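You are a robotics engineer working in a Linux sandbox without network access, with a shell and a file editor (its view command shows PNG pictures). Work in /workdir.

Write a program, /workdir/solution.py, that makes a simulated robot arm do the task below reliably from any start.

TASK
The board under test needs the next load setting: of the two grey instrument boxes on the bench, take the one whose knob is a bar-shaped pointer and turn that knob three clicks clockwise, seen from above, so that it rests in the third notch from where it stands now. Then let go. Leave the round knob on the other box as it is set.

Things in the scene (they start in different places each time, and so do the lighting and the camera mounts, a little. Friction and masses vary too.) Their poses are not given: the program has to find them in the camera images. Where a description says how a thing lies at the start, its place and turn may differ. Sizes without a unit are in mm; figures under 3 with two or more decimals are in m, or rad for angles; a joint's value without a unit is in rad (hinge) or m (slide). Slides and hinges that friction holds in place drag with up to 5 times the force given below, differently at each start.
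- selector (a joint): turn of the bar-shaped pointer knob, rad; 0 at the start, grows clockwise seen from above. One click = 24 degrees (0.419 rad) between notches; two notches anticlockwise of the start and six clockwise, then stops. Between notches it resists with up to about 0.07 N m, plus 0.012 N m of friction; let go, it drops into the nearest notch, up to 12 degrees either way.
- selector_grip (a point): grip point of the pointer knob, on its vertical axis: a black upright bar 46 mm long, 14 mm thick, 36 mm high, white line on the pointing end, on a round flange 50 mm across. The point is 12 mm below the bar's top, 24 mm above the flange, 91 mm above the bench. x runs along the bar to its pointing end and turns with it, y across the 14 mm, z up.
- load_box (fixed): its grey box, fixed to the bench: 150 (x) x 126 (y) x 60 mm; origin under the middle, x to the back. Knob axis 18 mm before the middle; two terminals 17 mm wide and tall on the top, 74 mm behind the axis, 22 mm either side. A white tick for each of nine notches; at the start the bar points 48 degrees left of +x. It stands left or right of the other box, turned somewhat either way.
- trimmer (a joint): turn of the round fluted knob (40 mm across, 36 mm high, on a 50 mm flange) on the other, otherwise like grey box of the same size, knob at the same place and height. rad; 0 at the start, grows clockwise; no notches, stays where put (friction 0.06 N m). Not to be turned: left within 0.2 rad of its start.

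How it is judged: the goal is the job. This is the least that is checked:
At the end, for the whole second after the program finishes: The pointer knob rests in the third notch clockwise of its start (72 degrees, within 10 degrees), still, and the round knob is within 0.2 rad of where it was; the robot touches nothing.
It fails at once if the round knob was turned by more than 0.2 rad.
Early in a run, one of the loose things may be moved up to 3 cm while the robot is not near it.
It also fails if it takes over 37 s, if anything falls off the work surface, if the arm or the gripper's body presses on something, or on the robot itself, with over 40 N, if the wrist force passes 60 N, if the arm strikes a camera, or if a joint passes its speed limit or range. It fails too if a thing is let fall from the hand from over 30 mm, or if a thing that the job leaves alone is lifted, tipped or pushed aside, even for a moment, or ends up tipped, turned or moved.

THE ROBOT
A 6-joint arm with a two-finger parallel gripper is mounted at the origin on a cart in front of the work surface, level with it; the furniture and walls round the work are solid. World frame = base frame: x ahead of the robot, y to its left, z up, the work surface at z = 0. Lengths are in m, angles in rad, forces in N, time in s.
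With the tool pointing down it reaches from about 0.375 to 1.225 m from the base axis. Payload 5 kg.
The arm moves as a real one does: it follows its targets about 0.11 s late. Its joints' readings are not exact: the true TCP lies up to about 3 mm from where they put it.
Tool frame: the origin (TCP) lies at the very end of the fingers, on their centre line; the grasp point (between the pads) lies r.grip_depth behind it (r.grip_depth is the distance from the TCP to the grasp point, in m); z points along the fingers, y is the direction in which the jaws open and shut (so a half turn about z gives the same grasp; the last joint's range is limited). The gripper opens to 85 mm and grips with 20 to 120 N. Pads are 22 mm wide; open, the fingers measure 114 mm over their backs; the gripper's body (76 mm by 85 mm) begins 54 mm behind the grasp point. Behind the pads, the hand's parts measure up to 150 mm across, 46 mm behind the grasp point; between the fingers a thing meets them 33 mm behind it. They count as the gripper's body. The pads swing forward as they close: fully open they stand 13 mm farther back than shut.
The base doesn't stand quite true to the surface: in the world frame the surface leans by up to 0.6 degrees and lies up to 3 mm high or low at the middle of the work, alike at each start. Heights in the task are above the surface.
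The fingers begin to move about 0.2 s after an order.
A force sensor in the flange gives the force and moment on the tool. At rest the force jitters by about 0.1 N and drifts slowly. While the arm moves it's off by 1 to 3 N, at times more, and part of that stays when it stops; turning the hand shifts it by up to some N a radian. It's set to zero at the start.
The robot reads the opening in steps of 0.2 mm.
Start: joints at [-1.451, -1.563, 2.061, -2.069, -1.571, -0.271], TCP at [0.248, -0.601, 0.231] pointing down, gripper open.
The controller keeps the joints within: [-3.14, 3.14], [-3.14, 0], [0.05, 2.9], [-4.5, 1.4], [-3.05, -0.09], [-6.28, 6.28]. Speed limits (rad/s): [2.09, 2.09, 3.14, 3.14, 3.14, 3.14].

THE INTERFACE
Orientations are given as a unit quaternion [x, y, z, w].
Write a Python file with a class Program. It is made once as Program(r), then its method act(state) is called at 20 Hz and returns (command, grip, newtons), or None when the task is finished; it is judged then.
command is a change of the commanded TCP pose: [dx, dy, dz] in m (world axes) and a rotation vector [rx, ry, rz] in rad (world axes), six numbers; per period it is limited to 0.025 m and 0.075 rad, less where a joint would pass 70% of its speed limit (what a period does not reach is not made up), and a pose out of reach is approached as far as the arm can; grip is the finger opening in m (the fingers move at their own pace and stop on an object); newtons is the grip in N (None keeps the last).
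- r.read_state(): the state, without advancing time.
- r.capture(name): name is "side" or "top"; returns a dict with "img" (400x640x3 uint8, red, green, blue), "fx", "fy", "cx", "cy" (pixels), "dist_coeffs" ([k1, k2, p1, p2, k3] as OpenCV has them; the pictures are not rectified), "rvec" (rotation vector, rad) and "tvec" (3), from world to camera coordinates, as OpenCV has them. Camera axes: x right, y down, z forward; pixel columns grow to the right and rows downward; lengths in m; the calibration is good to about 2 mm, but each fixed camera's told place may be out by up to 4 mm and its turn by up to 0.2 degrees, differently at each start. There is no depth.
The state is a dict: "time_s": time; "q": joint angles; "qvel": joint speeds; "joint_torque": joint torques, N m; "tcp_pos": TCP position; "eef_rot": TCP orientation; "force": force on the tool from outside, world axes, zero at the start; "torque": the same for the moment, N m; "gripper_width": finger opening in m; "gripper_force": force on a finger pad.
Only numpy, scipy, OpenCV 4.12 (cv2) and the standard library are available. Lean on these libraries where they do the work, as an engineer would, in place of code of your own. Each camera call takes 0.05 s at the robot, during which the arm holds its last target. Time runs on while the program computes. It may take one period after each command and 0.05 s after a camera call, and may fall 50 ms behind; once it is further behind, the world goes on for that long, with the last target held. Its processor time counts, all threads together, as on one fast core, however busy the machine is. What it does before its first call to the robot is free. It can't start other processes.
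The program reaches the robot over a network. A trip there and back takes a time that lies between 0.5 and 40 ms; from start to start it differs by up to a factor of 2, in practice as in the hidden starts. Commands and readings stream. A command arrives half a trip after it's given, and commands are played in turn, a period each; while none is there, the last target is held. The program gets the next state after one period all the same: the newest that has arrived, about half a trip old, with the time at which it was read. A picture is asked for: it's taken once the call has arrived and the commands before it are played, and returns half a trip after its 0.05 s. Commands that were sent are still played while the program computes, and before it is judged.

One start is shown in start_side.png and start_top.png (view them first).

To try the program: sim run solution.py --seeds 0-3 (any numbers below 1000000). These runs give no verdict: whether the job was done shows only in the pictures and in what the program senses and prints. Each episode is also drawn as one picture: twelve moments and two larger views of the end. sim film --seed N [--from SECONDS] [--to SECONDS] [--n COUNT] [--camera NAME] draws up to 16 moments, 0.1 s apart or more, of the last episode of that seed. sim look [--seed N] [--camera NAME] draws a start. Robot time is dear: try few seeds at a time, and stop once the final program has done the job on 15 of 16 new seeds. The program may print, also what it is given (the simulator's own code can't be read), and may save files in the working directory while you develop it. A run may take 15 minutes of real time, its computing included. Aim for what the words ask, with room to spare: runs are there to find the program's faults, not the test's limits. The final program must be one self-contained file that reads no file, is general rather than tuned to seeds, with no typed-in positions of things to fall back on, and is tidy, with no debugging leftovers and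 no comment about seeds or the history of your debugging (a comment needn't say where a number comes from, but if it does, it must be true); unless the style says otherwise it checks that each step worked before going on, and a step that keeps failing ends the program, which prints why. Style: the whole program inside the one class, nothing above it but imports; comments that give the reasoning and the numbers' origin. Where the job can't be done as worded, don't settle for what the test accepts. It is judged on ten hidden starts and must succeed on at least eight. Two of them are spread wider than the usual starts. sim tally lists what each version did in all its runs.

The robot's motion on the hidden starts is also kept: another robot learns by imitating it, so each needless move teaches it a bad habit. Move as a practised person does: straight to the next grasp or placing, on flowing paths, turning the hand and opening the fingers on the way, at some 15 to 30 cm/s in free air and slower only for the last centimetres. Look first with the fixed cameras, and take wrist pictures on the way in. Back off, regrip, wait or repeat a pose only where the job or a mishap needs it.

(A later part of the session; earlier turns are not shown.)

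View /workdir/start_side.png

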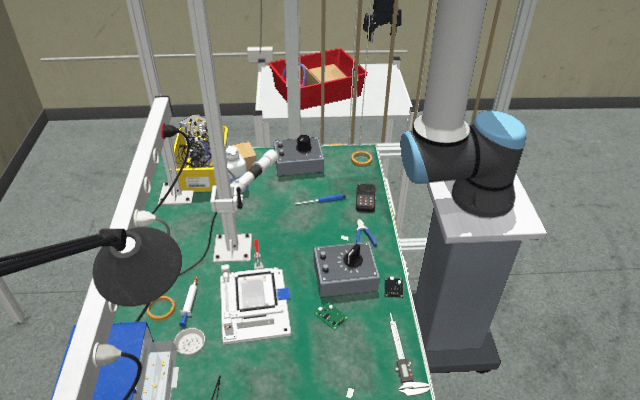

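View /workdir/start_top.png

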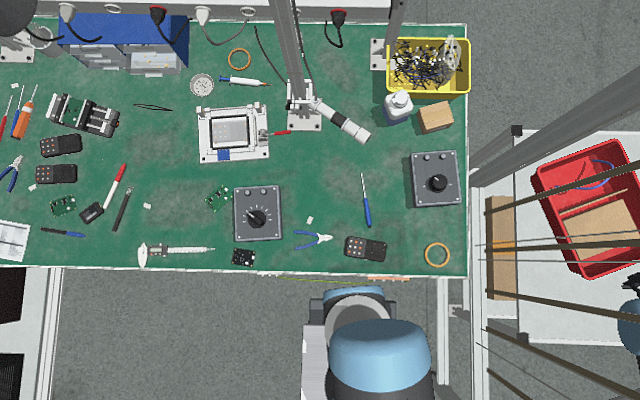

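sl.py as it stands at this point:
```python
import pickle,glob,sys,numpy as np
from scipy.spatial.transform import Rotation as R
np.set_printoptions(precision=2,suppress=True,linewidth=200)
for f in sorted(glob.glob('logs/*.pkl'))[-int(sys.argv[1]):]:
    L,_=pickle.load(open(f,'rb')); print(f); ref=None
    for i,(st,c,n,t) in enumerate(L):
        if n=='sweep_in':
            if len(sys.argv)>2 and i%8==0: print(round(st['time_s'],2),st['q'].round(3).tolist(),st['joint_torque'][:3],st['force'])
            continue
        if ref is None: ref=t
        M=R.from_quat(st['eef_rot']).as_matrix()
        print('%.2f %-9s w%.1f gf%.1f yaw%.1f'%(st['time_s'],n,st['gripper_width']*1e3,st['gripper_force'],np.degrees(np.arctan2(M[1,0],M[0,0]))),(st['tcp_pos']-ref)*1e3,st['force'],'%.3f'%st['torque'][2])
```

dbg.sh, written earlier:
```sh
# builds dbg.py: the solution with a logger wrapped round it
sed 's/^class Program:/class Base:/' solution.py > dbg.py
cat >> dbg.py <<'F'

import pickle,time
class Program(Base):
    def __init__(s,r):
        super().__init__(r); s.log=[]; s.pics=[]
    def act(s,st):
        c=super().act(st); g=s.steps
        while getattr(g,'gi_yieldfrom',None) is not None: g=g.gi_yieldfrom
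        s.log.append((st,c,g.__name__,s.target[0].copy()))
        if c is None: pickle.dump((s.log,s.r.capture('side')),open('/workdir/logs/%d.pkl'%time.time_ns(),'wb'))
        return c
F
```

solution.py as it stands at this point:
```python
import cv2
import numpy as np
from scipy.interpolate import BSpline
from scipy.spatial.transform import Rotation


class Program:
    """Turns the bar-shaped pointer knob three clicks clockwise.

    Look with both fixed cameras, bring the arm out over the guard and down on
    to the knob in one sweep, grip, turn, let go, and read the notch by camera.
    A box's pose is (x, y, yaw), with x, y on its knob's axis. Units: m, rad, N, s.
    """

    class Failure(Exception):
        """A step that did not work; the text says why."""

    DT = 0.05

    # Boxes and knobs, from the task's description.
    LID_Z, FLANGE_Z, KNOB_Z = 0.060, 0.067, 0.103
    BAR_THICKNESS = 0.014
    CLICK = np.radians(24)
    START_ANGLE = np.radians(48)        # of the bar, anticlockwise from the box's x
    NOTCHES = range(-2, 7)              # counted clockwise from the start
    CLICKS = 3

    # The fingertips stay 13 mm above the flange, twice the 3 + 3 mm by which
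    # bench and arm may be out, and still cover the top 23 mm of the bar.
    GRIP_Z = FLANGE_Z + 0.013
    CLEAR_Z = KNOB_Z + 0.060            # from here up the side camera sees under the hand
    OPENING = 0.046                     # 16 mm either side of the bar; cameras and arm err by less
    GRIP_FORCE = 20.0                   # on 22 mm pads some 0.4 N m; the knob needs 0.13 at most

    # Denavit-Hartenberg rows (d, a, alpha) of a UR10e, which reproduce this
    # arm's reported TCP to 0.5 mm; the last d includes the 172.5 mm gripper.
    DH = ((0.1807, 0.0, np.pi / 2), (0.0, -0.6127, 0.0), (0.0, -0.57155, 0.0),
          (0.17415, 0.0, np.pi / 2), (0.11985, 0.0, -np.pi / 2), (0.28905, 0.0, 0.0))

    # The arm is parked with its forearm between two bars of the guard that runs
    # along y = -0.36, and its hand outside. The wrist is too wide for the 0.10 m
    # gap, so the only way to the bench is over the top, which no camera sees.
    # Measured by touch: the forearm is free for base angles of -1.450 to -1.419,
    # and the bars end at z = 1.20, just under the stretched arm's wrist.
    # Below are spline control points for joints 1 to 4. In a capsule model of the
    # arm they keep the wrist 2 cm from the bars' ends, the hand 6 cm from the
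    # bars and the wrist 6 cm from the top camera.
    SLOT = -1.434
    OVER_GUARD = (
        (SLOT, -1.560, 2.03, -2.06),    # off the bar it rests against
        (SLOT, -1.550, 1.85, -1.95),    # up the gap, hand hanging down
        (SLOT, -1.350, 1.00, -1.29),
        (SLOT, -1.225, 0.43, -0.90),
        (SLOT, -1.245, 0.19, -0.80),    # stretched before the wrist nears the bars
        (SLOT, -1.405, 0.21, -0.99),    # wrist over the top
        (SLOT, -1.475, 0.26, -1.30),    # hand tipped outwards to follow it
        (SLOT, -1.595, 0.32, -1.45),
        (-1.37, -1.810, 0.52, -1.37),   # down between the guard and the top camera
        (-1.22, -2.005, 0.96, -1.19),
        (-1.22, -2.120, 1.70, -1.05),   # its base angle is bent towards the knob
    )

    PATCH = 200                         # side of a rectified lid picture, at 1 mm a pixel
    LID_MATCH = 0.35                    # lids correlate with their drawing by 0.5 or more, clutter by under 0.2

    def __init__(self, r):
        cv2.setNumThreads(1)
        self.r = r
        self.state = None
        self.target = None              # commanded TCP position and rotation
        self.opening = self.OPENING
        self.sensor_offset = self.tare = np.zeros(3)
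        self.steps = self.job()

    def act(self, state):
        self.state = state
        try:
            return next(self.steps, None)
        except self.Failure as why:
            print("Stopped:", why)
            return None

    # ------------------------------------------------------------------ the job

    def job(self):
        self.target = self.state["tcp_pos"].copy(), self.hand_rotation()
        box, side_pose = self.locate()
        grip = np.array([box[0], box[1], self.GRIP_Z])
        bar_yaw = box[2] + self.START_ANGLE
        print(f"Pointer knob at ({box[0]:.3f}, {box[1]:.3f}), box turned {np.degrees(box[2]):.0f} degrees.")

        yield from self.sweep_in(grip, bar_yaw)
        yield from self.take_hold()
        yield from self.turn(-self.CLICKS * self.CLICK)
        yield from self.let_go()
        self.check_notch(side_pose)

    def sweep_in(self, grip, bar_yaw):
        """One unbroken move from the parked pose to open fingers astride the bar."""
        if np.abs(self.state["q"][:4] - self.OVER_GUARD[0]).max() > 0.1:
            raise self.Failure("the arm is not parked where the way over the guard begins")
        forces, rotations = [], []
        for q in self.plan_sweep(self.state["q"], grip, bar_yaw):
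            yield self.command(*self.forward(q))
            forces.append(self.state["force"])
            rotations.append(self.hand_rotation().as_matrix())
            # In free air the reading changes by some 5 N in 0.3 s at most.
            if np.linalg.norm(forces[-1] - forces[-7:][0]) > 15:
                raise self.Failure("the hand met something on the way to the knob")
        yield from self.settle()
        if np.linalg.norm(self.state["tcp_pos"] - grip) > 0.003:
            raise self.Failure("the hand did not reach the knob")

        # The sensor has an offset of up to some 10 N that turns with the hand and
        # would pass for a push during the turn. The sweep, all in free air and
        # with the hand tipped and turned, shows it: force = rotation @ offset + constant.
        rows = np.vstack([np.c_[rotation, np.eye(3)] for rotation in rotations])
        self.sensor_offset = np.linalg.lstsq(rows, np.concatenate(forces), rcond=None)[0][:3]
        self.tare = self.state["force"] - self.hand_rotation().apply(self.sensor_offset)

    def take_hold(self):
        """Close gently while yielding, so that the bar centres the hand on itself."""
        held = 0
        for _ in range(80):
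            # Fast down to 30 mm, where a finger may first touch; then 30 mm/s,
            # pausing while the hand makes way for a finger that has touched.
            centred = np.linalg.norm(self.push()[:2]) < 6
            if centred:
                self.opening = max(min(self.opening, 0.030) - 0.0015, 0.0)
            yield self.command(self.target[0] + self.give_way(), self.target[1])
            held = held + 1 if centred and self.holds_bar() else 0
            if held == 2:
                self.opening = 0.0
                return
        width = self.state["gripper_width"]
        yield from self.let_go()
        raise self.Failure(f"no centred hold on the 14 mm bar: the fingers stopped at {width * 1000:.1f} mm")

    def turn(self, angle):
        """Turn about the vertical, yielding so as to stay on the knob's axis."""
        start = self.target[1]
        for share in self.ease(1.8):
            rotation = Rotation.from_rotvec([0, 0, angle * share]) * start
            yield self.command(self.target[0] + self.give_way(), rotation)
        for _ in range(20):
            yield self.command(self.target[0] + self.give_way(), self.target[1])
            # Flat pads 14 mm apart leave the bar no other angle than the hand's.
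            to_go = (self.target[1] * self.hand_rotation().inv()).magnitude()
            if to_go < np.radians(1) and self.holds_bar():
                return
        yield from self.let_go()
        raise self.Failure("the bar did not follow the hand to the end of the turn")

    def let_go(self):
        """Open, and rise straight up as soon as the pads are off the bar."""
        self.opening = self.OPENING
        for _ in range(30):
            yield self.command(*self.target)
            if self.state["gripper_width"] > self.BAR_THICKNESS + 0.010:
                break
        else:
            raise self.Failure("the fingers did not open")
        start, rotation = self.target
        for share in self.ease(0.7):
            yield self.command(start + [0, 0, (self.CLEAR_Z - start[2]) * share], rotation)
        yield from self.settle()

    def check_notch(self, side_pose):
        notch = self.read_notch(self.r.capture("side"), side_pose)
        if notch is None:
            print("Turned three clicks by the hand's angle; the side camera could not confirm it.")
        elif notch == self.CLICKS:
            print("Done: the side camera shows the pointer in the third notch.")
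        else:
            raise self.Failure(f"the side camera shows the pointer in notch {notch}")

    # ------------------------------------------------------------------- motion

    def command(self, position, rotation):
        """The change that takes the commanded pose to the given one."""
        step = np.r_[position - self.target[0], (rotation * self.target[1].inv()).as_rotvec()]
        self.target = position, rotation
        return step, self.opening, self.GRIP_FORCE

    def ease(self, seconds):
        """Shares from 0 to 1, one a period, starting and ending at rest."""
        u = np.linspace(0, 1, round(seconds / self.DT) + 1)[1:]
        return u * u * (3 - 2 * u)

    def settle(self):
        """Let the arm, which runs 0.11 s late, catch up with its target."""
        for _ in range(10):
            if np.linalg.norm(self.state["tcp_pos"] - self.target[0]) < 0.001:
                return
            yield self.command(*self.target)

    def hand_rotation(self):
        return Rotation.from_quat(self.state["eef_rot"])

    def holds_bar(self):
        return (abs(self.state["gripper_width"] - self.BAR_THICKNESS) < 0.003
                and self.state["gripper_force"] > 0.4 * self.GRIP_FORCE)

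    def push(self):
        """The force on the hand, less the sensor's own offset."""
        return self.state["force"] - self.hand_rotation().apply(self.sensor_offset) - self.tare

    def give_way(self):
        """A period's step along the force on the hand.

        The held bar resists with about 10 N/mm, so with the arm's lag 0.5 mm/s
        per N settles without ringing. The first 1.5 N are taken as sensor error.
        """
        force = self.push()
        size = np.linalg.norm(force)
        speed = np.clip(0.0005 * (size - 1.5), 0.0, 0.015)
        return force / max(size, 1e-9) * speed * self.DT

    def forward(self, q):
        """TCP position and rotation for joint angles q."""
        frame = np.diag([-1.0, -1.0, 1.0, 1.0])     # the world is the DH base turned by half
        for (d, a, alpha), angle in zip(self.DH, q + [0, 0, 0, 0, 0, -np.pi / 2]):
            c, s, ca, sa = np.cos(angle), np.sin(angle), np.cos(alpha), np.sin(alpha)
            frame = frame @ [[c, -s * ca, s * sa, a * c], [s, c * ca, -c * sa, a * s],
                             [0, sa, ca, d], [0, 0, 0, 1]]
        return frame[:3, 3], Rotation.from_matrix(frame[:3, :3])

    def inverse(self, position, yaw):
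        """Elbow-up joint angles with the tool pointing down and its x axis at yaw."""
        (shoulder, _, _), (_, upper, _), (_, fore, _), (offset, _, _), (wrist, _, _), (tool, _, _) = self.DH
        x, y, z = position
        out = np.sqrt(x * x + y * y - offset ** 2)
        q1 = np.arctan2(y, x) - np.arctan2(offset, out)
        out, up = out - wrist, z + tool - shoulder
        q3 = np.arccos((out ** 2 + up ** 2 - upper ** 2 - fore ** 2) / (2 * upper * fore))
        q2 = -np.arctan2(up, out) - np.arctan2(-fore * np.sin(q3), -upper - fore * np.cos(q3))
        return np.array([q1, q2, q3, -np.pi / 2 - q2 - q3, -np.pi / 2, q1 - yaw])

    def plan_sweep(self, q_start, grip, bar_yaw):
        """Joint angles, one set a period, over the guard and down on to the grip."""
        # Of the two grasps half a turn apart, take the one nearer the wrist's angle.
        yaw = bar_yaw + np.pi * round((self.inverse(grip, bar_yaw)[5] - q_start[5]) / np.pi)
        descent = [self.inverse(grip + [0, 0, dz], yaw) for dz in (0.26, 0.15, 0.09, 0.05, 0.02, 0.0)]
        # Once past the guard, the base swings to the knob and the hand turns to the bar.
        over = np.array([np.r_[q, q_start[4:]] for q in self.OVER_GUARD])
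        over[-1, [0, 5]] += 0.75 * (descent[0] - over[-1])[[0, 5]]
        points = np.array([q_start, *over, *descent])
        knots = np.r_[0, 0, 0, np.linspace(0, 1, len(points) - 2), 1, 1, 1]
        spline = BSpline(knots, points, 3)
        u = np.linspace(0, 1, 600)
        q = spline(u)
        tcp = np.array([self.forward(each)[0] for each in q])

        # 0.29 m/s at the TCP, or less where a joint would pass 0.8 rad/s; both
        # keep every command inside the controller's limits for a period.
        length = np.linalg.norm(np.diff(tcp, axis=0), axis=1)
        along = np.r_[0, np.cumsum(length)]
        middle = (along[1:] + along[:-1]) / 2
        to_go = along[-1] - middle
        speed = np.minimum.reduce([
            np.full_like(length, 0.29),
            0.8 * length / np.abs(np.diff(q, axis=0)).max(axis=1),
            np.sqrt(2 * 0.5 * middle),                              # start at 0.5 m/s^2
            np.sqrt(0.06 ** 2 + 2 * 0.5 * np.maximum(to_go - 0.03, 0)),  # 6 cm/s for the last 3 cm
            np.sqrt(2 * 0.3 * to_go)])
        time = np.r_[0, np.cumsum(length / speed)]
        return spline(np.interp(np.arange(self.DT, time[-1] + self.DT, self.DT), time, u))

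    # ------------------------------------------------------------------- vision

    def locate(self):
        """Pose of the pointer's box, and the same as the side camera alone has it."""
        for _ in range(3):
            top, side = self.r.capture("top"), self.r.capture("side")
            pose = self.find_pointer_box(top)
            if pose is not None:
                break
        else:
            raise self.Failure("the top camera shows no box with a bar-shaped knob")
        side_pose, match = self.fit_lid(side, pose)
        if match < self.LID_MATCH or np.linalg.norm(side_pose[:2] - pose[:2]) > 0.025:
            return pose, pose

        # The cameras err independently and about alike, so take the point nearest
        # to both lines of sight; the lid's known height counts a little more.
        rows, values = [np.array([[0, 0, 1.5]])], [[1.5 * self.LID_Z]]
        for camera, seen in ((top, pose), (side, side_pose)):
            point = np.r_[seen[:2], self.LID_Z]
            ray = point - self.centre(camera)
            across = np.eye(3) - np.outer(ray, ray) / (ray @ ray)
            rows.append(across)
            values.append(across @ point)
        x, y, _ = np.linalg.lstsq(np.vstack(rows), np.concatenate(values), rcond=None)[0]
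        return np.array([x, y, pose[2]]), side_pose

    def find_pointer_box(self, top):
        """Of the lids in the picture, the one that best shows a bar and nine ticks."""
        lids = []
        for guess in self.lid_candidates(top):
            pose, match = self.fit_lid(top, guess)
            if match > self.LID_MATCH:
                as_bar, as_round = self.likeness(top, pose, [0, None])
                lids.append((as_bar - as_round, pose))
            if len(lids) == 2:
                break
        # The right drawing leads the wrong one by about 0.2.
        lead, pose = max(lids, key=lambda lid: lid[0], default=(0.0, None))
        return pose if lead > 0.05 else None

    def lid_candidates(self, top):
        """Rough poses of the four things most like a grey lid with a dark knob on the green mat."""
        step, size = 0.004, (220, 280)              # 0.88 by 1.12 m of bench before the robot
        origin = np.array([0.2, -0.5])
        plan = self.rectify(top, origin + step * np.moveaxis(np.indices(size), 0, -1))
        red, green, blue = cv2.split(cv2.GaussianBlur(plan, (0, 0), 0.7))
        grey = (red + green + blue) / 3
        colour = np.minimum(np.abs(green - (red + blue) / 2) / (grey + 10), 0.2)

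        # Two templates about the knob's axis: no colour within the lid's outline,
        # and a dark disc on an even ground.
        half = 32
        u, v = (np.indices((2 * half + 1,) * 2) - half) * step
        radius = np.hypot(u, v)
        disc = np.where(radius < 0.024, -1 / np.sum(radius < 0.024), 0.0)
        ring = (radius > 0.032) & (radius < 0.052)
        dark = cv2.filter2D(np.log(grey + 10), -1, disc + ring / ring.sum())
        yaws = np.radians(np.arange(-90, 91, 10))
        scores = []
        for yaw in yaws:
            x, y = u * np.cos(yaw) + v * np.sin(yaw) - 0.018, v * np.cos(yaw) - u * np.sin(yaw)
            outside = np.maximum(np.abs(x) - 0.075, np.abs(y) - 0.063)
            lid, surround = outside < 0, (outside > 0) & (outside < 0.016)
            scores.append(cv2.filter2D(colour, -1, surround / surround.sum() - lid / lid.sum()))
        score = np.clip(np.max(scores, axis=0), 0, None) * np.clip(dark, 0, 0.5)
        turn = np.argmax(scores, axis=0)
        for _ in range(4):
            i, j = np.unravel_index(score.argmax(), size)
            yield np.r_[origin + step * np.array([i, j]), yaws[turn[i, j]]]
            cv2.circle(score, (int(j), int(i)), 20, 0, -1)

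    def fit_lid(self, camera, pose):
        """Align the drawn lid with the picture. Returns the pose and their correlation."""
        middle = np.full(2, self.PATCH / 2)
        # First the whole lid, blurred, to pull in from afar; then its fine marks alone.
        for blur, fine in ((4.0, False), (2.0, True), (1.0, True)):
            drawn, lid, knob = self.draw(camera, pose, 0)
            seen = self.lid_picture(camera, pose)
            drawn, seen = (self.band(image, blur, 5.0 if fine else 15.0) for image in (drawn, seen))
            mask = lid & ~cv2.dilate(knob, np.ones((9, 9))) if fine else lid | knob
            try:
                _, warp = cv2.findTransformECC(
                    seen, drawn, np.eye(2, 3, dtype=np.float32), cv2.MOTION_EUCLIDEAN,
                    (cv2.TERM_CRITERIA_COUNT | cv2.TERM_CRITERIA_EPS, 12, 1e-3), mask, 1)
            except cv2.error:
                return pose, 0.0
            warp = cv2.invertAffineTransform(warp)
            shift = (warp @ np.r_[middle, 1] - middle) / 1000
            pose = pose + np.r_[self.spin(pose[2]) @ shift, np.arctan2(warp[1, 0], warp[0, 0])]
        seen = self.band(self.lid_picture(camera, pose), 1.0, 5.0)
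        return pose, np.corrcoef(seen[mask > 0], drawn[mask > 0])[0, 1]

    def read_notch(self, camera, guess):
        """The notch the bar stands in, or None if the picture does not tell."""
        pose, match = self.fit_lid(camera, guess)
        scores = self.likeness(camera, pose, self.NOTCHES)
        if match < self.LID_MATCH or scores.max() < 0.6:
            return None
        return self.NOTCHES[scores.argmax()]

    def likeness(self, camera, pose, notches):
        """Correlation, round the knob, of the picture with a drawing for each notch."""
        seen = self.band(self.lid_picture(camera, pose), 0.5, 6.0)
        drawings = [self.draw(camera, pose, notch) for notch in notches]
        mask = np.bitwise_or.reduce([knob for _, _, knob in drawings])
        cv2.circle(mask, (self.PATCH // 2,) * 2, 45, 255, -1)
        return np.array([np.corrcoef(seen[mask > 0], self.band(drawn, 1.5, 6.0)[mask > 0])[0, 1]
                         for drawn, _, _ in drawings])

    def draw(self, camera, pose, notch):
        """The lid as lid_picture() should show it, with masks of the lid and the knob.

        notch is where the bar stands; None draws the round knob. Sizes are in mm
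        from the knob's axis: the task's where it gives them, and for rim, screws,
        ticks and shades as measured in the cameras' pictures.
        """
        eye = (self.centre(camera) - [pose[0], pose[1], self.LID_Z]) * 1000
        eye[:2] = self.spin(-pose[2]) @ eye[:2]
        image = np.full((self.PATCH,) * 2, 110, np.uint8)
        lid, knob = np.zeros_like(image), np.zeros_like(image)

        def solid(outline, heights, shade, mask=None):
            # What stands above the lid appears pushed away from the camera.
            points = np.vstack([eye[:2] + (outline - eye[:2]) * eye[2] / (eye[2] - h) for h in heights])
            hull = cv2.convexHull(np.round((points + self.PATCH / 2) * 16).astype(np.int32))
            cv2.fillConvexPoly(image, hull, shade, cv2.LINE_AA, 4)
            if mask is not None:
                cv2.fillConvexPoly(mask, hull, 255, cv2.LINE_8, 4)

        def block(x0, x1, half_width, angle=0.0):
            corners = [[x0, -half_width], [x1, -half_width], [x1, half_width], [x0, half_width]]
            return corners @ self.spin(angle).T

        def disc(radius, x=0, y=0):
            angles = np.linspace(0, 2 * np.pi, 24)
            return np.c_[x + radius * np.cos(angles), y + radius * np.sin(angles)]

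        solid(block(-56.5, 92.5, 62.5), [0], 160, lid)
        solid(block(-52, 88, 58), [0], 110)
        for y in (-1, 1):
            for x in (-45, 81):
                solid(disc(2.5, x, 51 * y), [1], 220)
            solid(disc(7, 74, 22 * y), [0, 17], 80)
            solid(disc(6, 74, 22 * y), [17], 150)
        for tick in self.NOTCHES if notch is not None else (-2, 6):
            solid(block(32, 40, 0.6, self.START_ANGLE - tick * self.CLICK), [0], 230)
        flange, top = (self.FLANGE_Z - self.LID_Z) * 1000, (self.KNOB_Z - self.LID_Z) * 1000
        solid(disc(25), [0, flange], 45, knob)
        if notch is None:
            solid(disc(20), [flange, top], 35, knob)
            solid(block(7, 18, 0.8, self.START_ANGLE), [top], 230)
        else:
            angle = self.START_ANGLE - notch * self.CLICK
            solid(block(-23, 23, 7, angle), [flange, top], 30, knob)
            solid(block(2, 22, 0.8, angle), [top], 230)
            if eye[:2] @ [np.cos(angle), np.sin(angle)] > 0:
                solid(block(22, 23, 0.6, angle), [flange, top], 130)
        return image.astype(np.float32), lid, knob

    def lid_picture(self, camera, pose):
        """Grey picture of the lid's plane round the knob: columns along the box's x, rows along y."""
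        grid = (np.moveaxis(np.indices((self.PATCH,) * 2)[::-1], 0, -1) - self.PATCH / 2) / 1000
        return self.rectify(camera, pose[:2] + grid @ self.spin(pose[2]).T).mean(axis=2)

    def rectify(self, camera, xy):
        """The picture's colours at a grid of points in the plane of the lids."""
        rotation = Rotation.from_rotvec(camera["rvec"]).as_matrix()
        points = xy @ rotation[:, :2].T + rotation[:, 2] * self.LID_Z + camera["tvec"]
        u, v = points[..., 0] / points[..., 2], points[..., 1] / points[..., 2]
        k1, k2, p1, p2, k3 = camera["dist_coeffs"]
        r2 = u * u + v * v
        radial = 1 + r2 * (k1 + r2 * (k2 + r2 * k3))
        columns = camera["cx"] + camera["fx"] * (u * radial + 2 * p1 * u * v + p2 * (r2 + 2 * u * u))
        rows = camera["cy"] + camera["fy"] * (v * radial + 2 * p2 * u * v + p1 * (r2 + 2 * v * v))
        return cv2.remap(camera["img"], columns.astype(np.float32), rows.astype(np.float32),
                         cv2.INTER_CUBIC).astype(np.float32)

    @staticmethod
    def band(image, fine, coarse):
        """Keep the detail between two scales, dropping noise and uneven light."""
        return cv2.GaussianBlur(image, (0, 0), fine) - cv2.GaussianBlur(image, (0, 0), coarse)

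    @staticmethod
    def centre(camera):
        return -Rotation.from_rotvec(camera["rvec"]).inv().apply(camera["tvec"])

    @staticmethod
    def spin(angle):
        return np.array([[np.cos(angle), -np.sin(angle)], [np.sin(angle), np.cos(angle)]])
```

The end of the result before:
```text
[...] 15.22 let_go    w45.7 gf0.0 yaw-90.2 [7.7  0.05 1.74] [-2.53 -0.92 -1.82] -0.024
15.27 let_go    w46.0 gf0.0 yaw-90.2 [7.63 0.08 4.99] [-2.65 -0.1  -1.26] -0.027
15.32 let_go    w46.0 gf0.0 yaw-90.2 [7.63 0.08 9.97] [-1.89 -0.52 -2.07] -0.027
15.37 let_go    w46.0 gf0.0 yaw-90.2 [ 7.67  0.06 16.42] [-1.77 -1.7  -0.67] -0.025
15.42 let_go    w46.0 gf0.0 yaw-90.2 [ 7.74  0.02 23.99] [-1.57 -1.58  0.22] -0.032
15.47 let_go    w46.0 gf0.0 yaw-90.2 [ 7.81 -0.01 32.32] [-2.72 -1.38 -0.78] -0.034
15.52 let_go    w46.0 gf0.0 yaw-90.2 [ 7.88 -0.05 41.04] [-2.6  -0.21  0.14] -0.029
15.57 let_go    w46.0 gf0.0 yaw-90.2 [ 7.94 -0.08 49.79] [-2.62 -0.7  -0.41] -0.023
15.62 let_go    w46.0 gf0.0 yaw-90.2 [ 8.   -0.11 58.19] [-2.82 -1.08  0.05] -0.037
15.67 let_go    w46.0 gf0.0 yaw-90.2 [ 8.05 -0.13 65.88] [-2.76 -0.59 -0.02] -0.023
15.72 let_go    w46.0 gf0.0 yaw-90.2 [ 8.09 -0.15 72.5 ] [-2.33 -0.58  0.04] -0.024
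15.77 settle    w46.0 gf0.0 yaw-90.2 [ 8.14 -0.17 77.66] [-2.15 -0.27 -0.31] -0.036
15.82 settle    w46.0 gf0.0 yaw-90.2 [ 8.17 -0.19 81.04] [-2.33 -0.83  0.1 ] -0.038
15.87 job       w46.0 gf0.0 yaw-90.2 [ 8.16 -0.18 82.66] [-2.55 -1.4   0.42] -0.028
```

```bash
cd /workdir; python - <<'E'
s=open('solution.py').read()
def rep(a,b):
    global s
    assert a in s,a
    s=s.replace(a,b)
a=s.index("    def give_way"); b=s.index("    def forward")
s=s[:a]+'''    def give_way(self):
        """A period's step along the force on the hand; the first 1 N is taken as sensor error.

        One finger on the bar is soft, under 10 N/mm, and allows 0.5 mm/s per N.
        The clamped bar is some 35 N/mm stiff and, with the arm's lag, rings at
        that gain, so less than a third of it is used once the jaws are nearly shut.
        """
        force = self.push()
        size = np.linalg.norm(force)
        gain = 0.0005 if self.state["gripper_width"] > self.BAR_THICKNESS + 0.002 else 0.00015
        speed = np.clip(gain * (size - 1.0), 0.0, 0.015)
        return force / max(size, 1e-9) * speed * self.DT

'''+s[b:]
rep('''        """Turn about the vertical, yielding so as to stay on the knob's axis."""
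        start = self.target[1]
        for share in self.ease(1.8):
            rotation = Rotation.from_rotvec([0, 0, angle * share]) * start
            yield self.command(self.target[0] + self.give_way(), rotation)
''','''        """Turn about the knob's axis, finding that axis by feel on the way.

        Closing centred the hand across the bar but not along it. A hand that is
        off the axis must travel round it, and is pushed across the bar until it
        does, so that push corrects the estimate of how far off it is.
        """
        off_axis = 0.0
        for step in np.diff(angle * self.ease(2.2), prepend=0.0):
            across = self.target[1].apply([0, 1, 0])
            off_axis += 0.0005 * (self.push() @ across) * step      # 0.5 mm per N and rad
            yield self.command(self.target[0] + across * off_axis * step + self.give_way(),
                               Rotation.from_rotvec([0, 0, step]) * self.target[1])
''')
rep("Fast down to 30 mm, where a finger may first touch","Fast down to 33 mm, before a finger can touch")
rep("min(self.opening, 0.030)","min(self.opening, 0.0345)")
rep("< 6\n","< 8\n")
open('solution.py','w').write(s)
E
sh dbg.sh
sed 's/^        yield from self.sweep_in(grip, bar_yaw)/        grip[:2] += self.spin(bar_yaw) @ [0.006, 0.006]\n        yield from self.sweep_in(grip, bar_yaw+0.05)/' dbg.py > stress.py
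sim run stress.py --seeds 1; python sl.py 1 | head -90
```

```text
seed 1: ran (17.32 s, 0.25 s of it while the program computed)
  peaks (forces smoothed over 0.04 s; joint_speed as a share of its limit): {'wrist_N': 32.19, 'joint_speed': 0.27}
  printed:
    Pointer knob at (0.542, -0.129), box turned 39 degrees.
    Turned three clicks by the hand's angle; the side camera could not confirm it.
seed 1 drawn, picture: /workdir/pics/film_19_1.png
1 run
logs/1799216697702215924.pkl
10.46 settle    w46.0 gf0.0 yaw-90.2 [-0.35 -0.26  2.77] [-1.92 -0.73  0.13] -0.011
10.51 settle    w46.0 gf0.0 yaw-90.2 [-0.39 -0.23  1.31] [-1.6  -0.96 -0.13] -0.023
10.56 take_hold w46.0 gf0.0 yaw-90.2 [-0.43 -0.22  0.51] [-2.24 -0.98 -0.48] -0.027
10.61 take_hold w46.0 gf0.0 yaw-90.2 [-0.41 -0.23  0.23] [-1.94 -0.76 -0.18] -0.027
10.66 take_hold w46.0 gf0.0 yaw-90.2 [-0.37 -0.24  0.16] [-2.13 -0.75  0.2 ] -0.029
10.71 take_hold w46.0 gf0.0 yaw-90.2 [-0.35 -0.25  0.16] [-1.94 -0.86 -0.01] -0.028
10.76 take_hold w46.0 gf0.0 yaw-90.2 [-0.33 -0.26  0.17] [-2.28 -0.94 -0.04] -0.023
10.81 take_hold w40.2 gf0.0 yaw-90.2 [-0.33 -0.27  0.18] [-2.2  -1.   -0.07] -0.028
10.86 take_hold w32.9 gf0.0 yaw-90.2 [-0.32 -0.27  0.18] [-1.92 -0.85  0.03] -0.025
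10.91 take_hold w30.0 gf0.4 yaw-90.2 [-0.1  -0.29  0.33] [-1.18 -0.35  0.16] -0.033
10.96 take_hold w28.6 gf2.4 yaw-90.2 [ 0.09 -0.25  0.43] [2.71 3.04 1.31] 0.008
11.01 take_hold w27.1 gf5.8 yaw-90.2 [ 0.44 -0.24  0.62] [ 9.63  3.19 -3.34] 0.049
11.06 take_hold w25.7 gf9.2 yaw-90.2 [ 0.84 -0.22  0.79] [16.39  3.27 -8.04] 0.083
11.11 take_hold w24.2 gf11.8 yaw-90.2 [ 1.31 -0.2   0.92] [ 21.73   3.07 -11.11] 0.132
11.16 take_hold w22.8 gf13.4 yaw-90.2 [ 1.89 -0.18  0.99] [ 24.9    2.83 -11.57] 0.156
11.21 take_hold w21.3 gf13.8 yaw-90.2 [ 2.58 -0.17  0.99] [25.46  3.23 -8.25] 0.183
11.26 take_hold w21.1 gf9.7 yaw-90.2 [ 3.04 -0.15  0.81] [17.03  3.36  1.57] 0.109
11.31 take_hold w21.1 gf5.4 yaw-90.2 [ 3.49 -0.14  0.64] [ 8.24  3.79 10.35] 0.034
11.36 take_hold w21.1 gf3.3 yaw-90.2 [ 3.71 -0.12  0.41] [ 4.44 -0.63  6.55] -0.013
11.41 take_hold w21.1 gf2.4 yaw-90.2 [ 3.81 -0.04  0.27] [ 2.69 -2.53  4.09] -0.041
11.46 take_hold w21.1 gf1.9 yaw-90.2 [3.86 0.04 0.25] [ 1.61 -3.62  2.77] -0.061
11.51 take_hold w21.1 gf1.7 yaw-90.2 [3.88 0.08 0.25] [ 1.4  -4.14  1.43] -0.060
11.56 take_hold w21.1 gf1.6 yaw-90.2 [3.89 0.09 0.26] [ 1.09 -3.96  0.94] -0.053
11.61 take_hold w19.7 gf5.2 yaw-90.2 [4.24 0.06 0.43] [ 8.17 -3.02 -4.76] -0.006
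11.66 take_hold w18.2 gf8.7 yaw-90.2 [4.61 0.04 0.57] [15.39 -2.47 -9.54] 0.051
11.71 take_hold w16.8 gf11.6 yaw-90.2 [5.06 0.02 0.66] [ 21.12  -1.38 -12.92] 0.099
11.76 take_hold w15.3 gf13.3 yaw-90.2 [ 5.62 -0.01  0.68] [ 24.87   0.46 -12.76] 0.138
11.81 take_hold w13.9 gf15.1 yaw-90.2 [ 6.3  -0.05  0.65] [25.08  2.25 -9.26] 0.165
11.86 take_hold w13.9 gf14.2 yaw-90.2 [ 6.62 -0.08  0.51] [18.42  3.02 -0.11] 0.098
11.91 take_hold w13.9 gf13.8 yaw-90.2 [ 6.8  -0.09  0.44] [14.08  3.8   4.93] 0.069
11.96 take_hold w13.9 gf13.6 yaw-90.2 [ 6.91 -0.08  0.4 ] [11.19  3.66  7.67] 0.053
12.01 take_hold w13.9 gf13.5 yaw-90.2 [ 6.97 -0.07  0.39] [9.52 3.01 8.47] 0.034
12.06 take_hold w13.9 gf13.5 yaw-90.2 [ 7.01 -0.05  0.4 ] [8.38 2.64 8.53] 0.029
12.11 take_hold w13.9 gf13.4 yaw-90.2 [ 7.03 -0.03  0.41] [7.79 1.61 7.51] 0.014
12.16 take_hold w13.9 gf13.3 yaw-90.2 [ 7.05 -0.01  0.43] [7.77 1.17 6.68] 0.015
12.21 take_hold w13.9 gf13.3 yaw-90.2 [7.06 0.   0.44] [7.35 0.62 5.78] 0.020
12.26 take_hold w13.9 gf13.2 yaw-90.2 [7.07 0.01 0.45] [7.06 0.17 5.25] 0.014
12.31 take_hold w13.9 gf13.2 yaw-90.2 [7.09 0.02 0.46] [ 6.78 -0.3   4.72] 0.006
12.36 take_hold w13.9 gf13.2 yaw-90.2 [7.11 0.03 0.46] [ 6.46 -0.61  4.42] 0.002
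12.41 take_hold w13.9 gf13.2 yaw-90.2 [7.12 0.04 0.47] [ 5.81 -1.11  4.36] -0.007
12.46 take_hold w13.9 gf13.1 yaw-90.2 [7.14 0.05 0.47] [ 5.37 -1.39  4.19] -0.010
12.51 take_hold w13.9 gf13.1 yaw-90.2 [7.15 0.05 0.48] [ 5.12 -1.42  4.16] -0.007
12.56 turn      w13.9 gf13.1 yaw-90.2 [7.17 0.05 0.48] [ 4.9  -1.59  3.9 ] -0.017
12.61 turn      w13.9 gf13.1 yaw-90.2 [7.18 0.06 0.49] [ 4.43 -1.55  3.93] -0.023
12.66 turn      w13.9 gf13.1 yaw-90.2 [7.19 0.06 0.49] [ 3.95 -1.75  3.78] -0.018
12.71 turn      w13.7 gf22.8 yaw-90.4 [7.22 0.06 0.52] [ 3.78 -1.77  4.47] -0.020
12.76 turn      w13.7 gf22.7 yaw-90.7 [7.25 0.06 0.53] [ 3.91 -1.67  3.42] -0.005
12.81 turn      w13.7 gf22.5 yaw-91.2 [7.3  0.06 0.54] [ 5.26 -1.71  1.39] 0.007
12.86 turn      w13.7 gf22.4 yaw-91.9 [7.36 0.06 0.56] [ 6.53 -2.03 -0.11] 0.029
12.91 turn      w13.7 gf22.2 yaw-92.8 [7.44 0.06 0.57] [ 8.42 -2.45 -1.78] 0.065
12.96 turn      w13.7 gf22.2 yaw-93.9 [7.54 0.06 0.58] [ 9.53 -2.28 -2.46] 0.090
13.01 turn      w13.7 gf22.2 yaw-95.1 [7.66 0.05 0.59] [10.18 -3.5  -3.34] 0.119
13.06 turn      w13.7 gf22.2 yaw-96.5 [7.8  0.04 0.6 ] [11.12 -2.46 -4.86] 0.143
13.11 turn      w13.7 gf22.3 yaw-98.0 [7.96 0.02 0.61] [12.27 -2.17 -5.27] 0.176
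13.16 turn      w13.7 gf22.4 yaw-99.7 [ 8.13 -0.    0.61] [12.61 -2.8  -6.04] 0.183
13.21 turn      w13.7 gf22.4 yaw-101.4 [ 8.34 -0.04  0.62] [14.27 -2.81 -5.77] 0.197
13.26 turn      w13.7 gf22.3 yaw-103.3 [ 8.55 -0.08  0.62] [15.24 -2.62 -7.48] 0.174
13.31 turn      w13.7 gf22.2 yaw-105.3 [ 8.79 -0.13  0.62] [15.81 -2.94 -7.58] 0.142
13.36 turn      w13.7 gf22.2 yaw-107.4 [ 9.04 -0.19  0.62] [15.83 -3.78 -7.36] 0.100
13.41 turn      w13.7 gf22.1 yaw-109.5 [ 9.31 -0.26  0.62] [15.27 -4.3  -7.56] 0.070
13.46 turn      w13.7 gf22.2 yaw-111.8 [ 9.59 -0.36  0.61] [15.2  -4.51 -6.38] 0.058
13.51 turn      w13.7 gf22.3 yaw-114.1 [ 9.88 -0.45  0.6 ] [14.48 -4.22 -5.44] 0.073
13.56 turn      w13.7 gf22.4 yaw-116.4 [10.18 -0.56  0.59] [13.7  -4.73 -4.35] 0.116
13.61 turn      w13.7 gf22.5 yaw-118.8 [10.47 -0.68  0.58] [12.96 -4.84 -4.  ] 0.136
13.66 turn      w13.7 gf22.7 yaw-121.2 [10.77 -0.82  0.57] [12.54 -4.62 -2.69] 0.171
13.71 turn      w13.7 gf22.8 yaw-123.6 [11.06 -0.96  0.56] [10.6  -4.52 -2.45] 0.183
13.76 turn      w13.7 gf22.8 yaw-126.1 [11.37 -1.14  0.56] [10.27 -4.84 -1.23] 0.159
13.81 turn      w13.7 gf22.7 yaw-128.5 [11.66 -1.32  0.56] [ 9.25 -5.49 -0.73] 0.116
13.86 turn      w13.7 gf22.6 yaw-131.0 [11.95 -1.51  0.55] [ 7.77 -4.8  -0.69] 0.058
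13.91 turn      w13.7 gf22.7 yaw-133.4 [12.23 -1.73  0.55] [ 6.66 -5.31  0.86] 0.022
13.96 turn      w13.7 gf22.8 yaw-135.8 [12.49 -1.97  0.54] [ 4.71 -4.25  2.49] 0.002
14.01 turn      w13.7 gf22.9 yaw-138.1 [12.73 -2.22  0.54] [ 4.1  -5.45  2.68] 0.010
14.06 turn      w13.7 gf22.9 yaw-140.4 [12.96 -2.44  0.54] [ 2.64 -4.92  3.4 ] 0.029
14.11 turn      w13.7 gf23.0 yaw-142.7 [13.18 -2.66  0.54] [ 1.75 -5.07  4.18] 0.078
14.16 turn      w13.7 gf23.0 yaw-144.8 [13.38 -2.89  0.53] [ 0.77 -3.87  5.22] 0.096
14.21 turn      w13.7 gf23.1 yaw-146.9 [13.56 -3.11  0.54] [-0.25 -4.05  5.31] 0.113
14.26 turn      w13.7 gf23.1 yaw-148.9 [13.73 -3.34  0.54] [-1.39 -4.2   5.58] 0.101
14.31 turn      w13.7 gf23.0 yaw-150.8 [13.88 -3.56  0.55] [-1.45 -3.48  4.85] 0.079
14.36 turn      w13.7 gf23.0 yaw-152.6 [14.02 -3.77  0.56] [-2.54 -3.04  4.82] 0.043
14.41 turn      w13.7 gf22.9 yaw-154.2 [14.13 -3.98  0.56] [-2.49 -2.2   4.77] 0.011
14.46 turn      w13.7 gf22.9 yaw-155.8 [14.24 -4.17  0.57] [-3.13 -1.69  4.07] -0.012
14.51 turn      w13.7 gf22.9 yaw-157.1 [14.33 -4.34  0.57] [-3.18 -1.54  4.  ] -0.038
14.56 turn      w13.7 gf22.9 yaw-158.4 [14.4  -4.5   0.58] [-3.64 -1.22  4.26] -0.053
14.61 turn      w13.7 gf22.9 yaw-159.5 [14.47 -4.64  0.58] [-3.74 -1.34  4.47] -0.055
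14.66 turn      w13.7 gf22.9 yaw-160.4 [14.53 -4.75  0.59] [-4.18 -1.39  4.32] -0.057
14.71 turn      w13.7 gf22.9 yaw-161.1 [14.57 -4.85  0.59] [-4.35 -1.1   4.35] -0.058
14.76 turn      w13.7 gf22.8 yaw-161.6 [14.6  -4.91  0.6 ] [-4.58 -0.88  3.95] -0.054
14.81 let_go    w13.7 gf22.8 yaw-161.9 [14.62 -4.96  0.6 ] [-4.85 -1.23  3.6 ] -0.041
14.86 let_go    w13.7 gf22.8 yaw-162.1 [14.64 -4.98  0.61] [-5.01 -0.96  3.68] -0.047
Exception ignored on flushing sys.stdout:
BrokenPipeError: [Errno 32] Broken pipe
```

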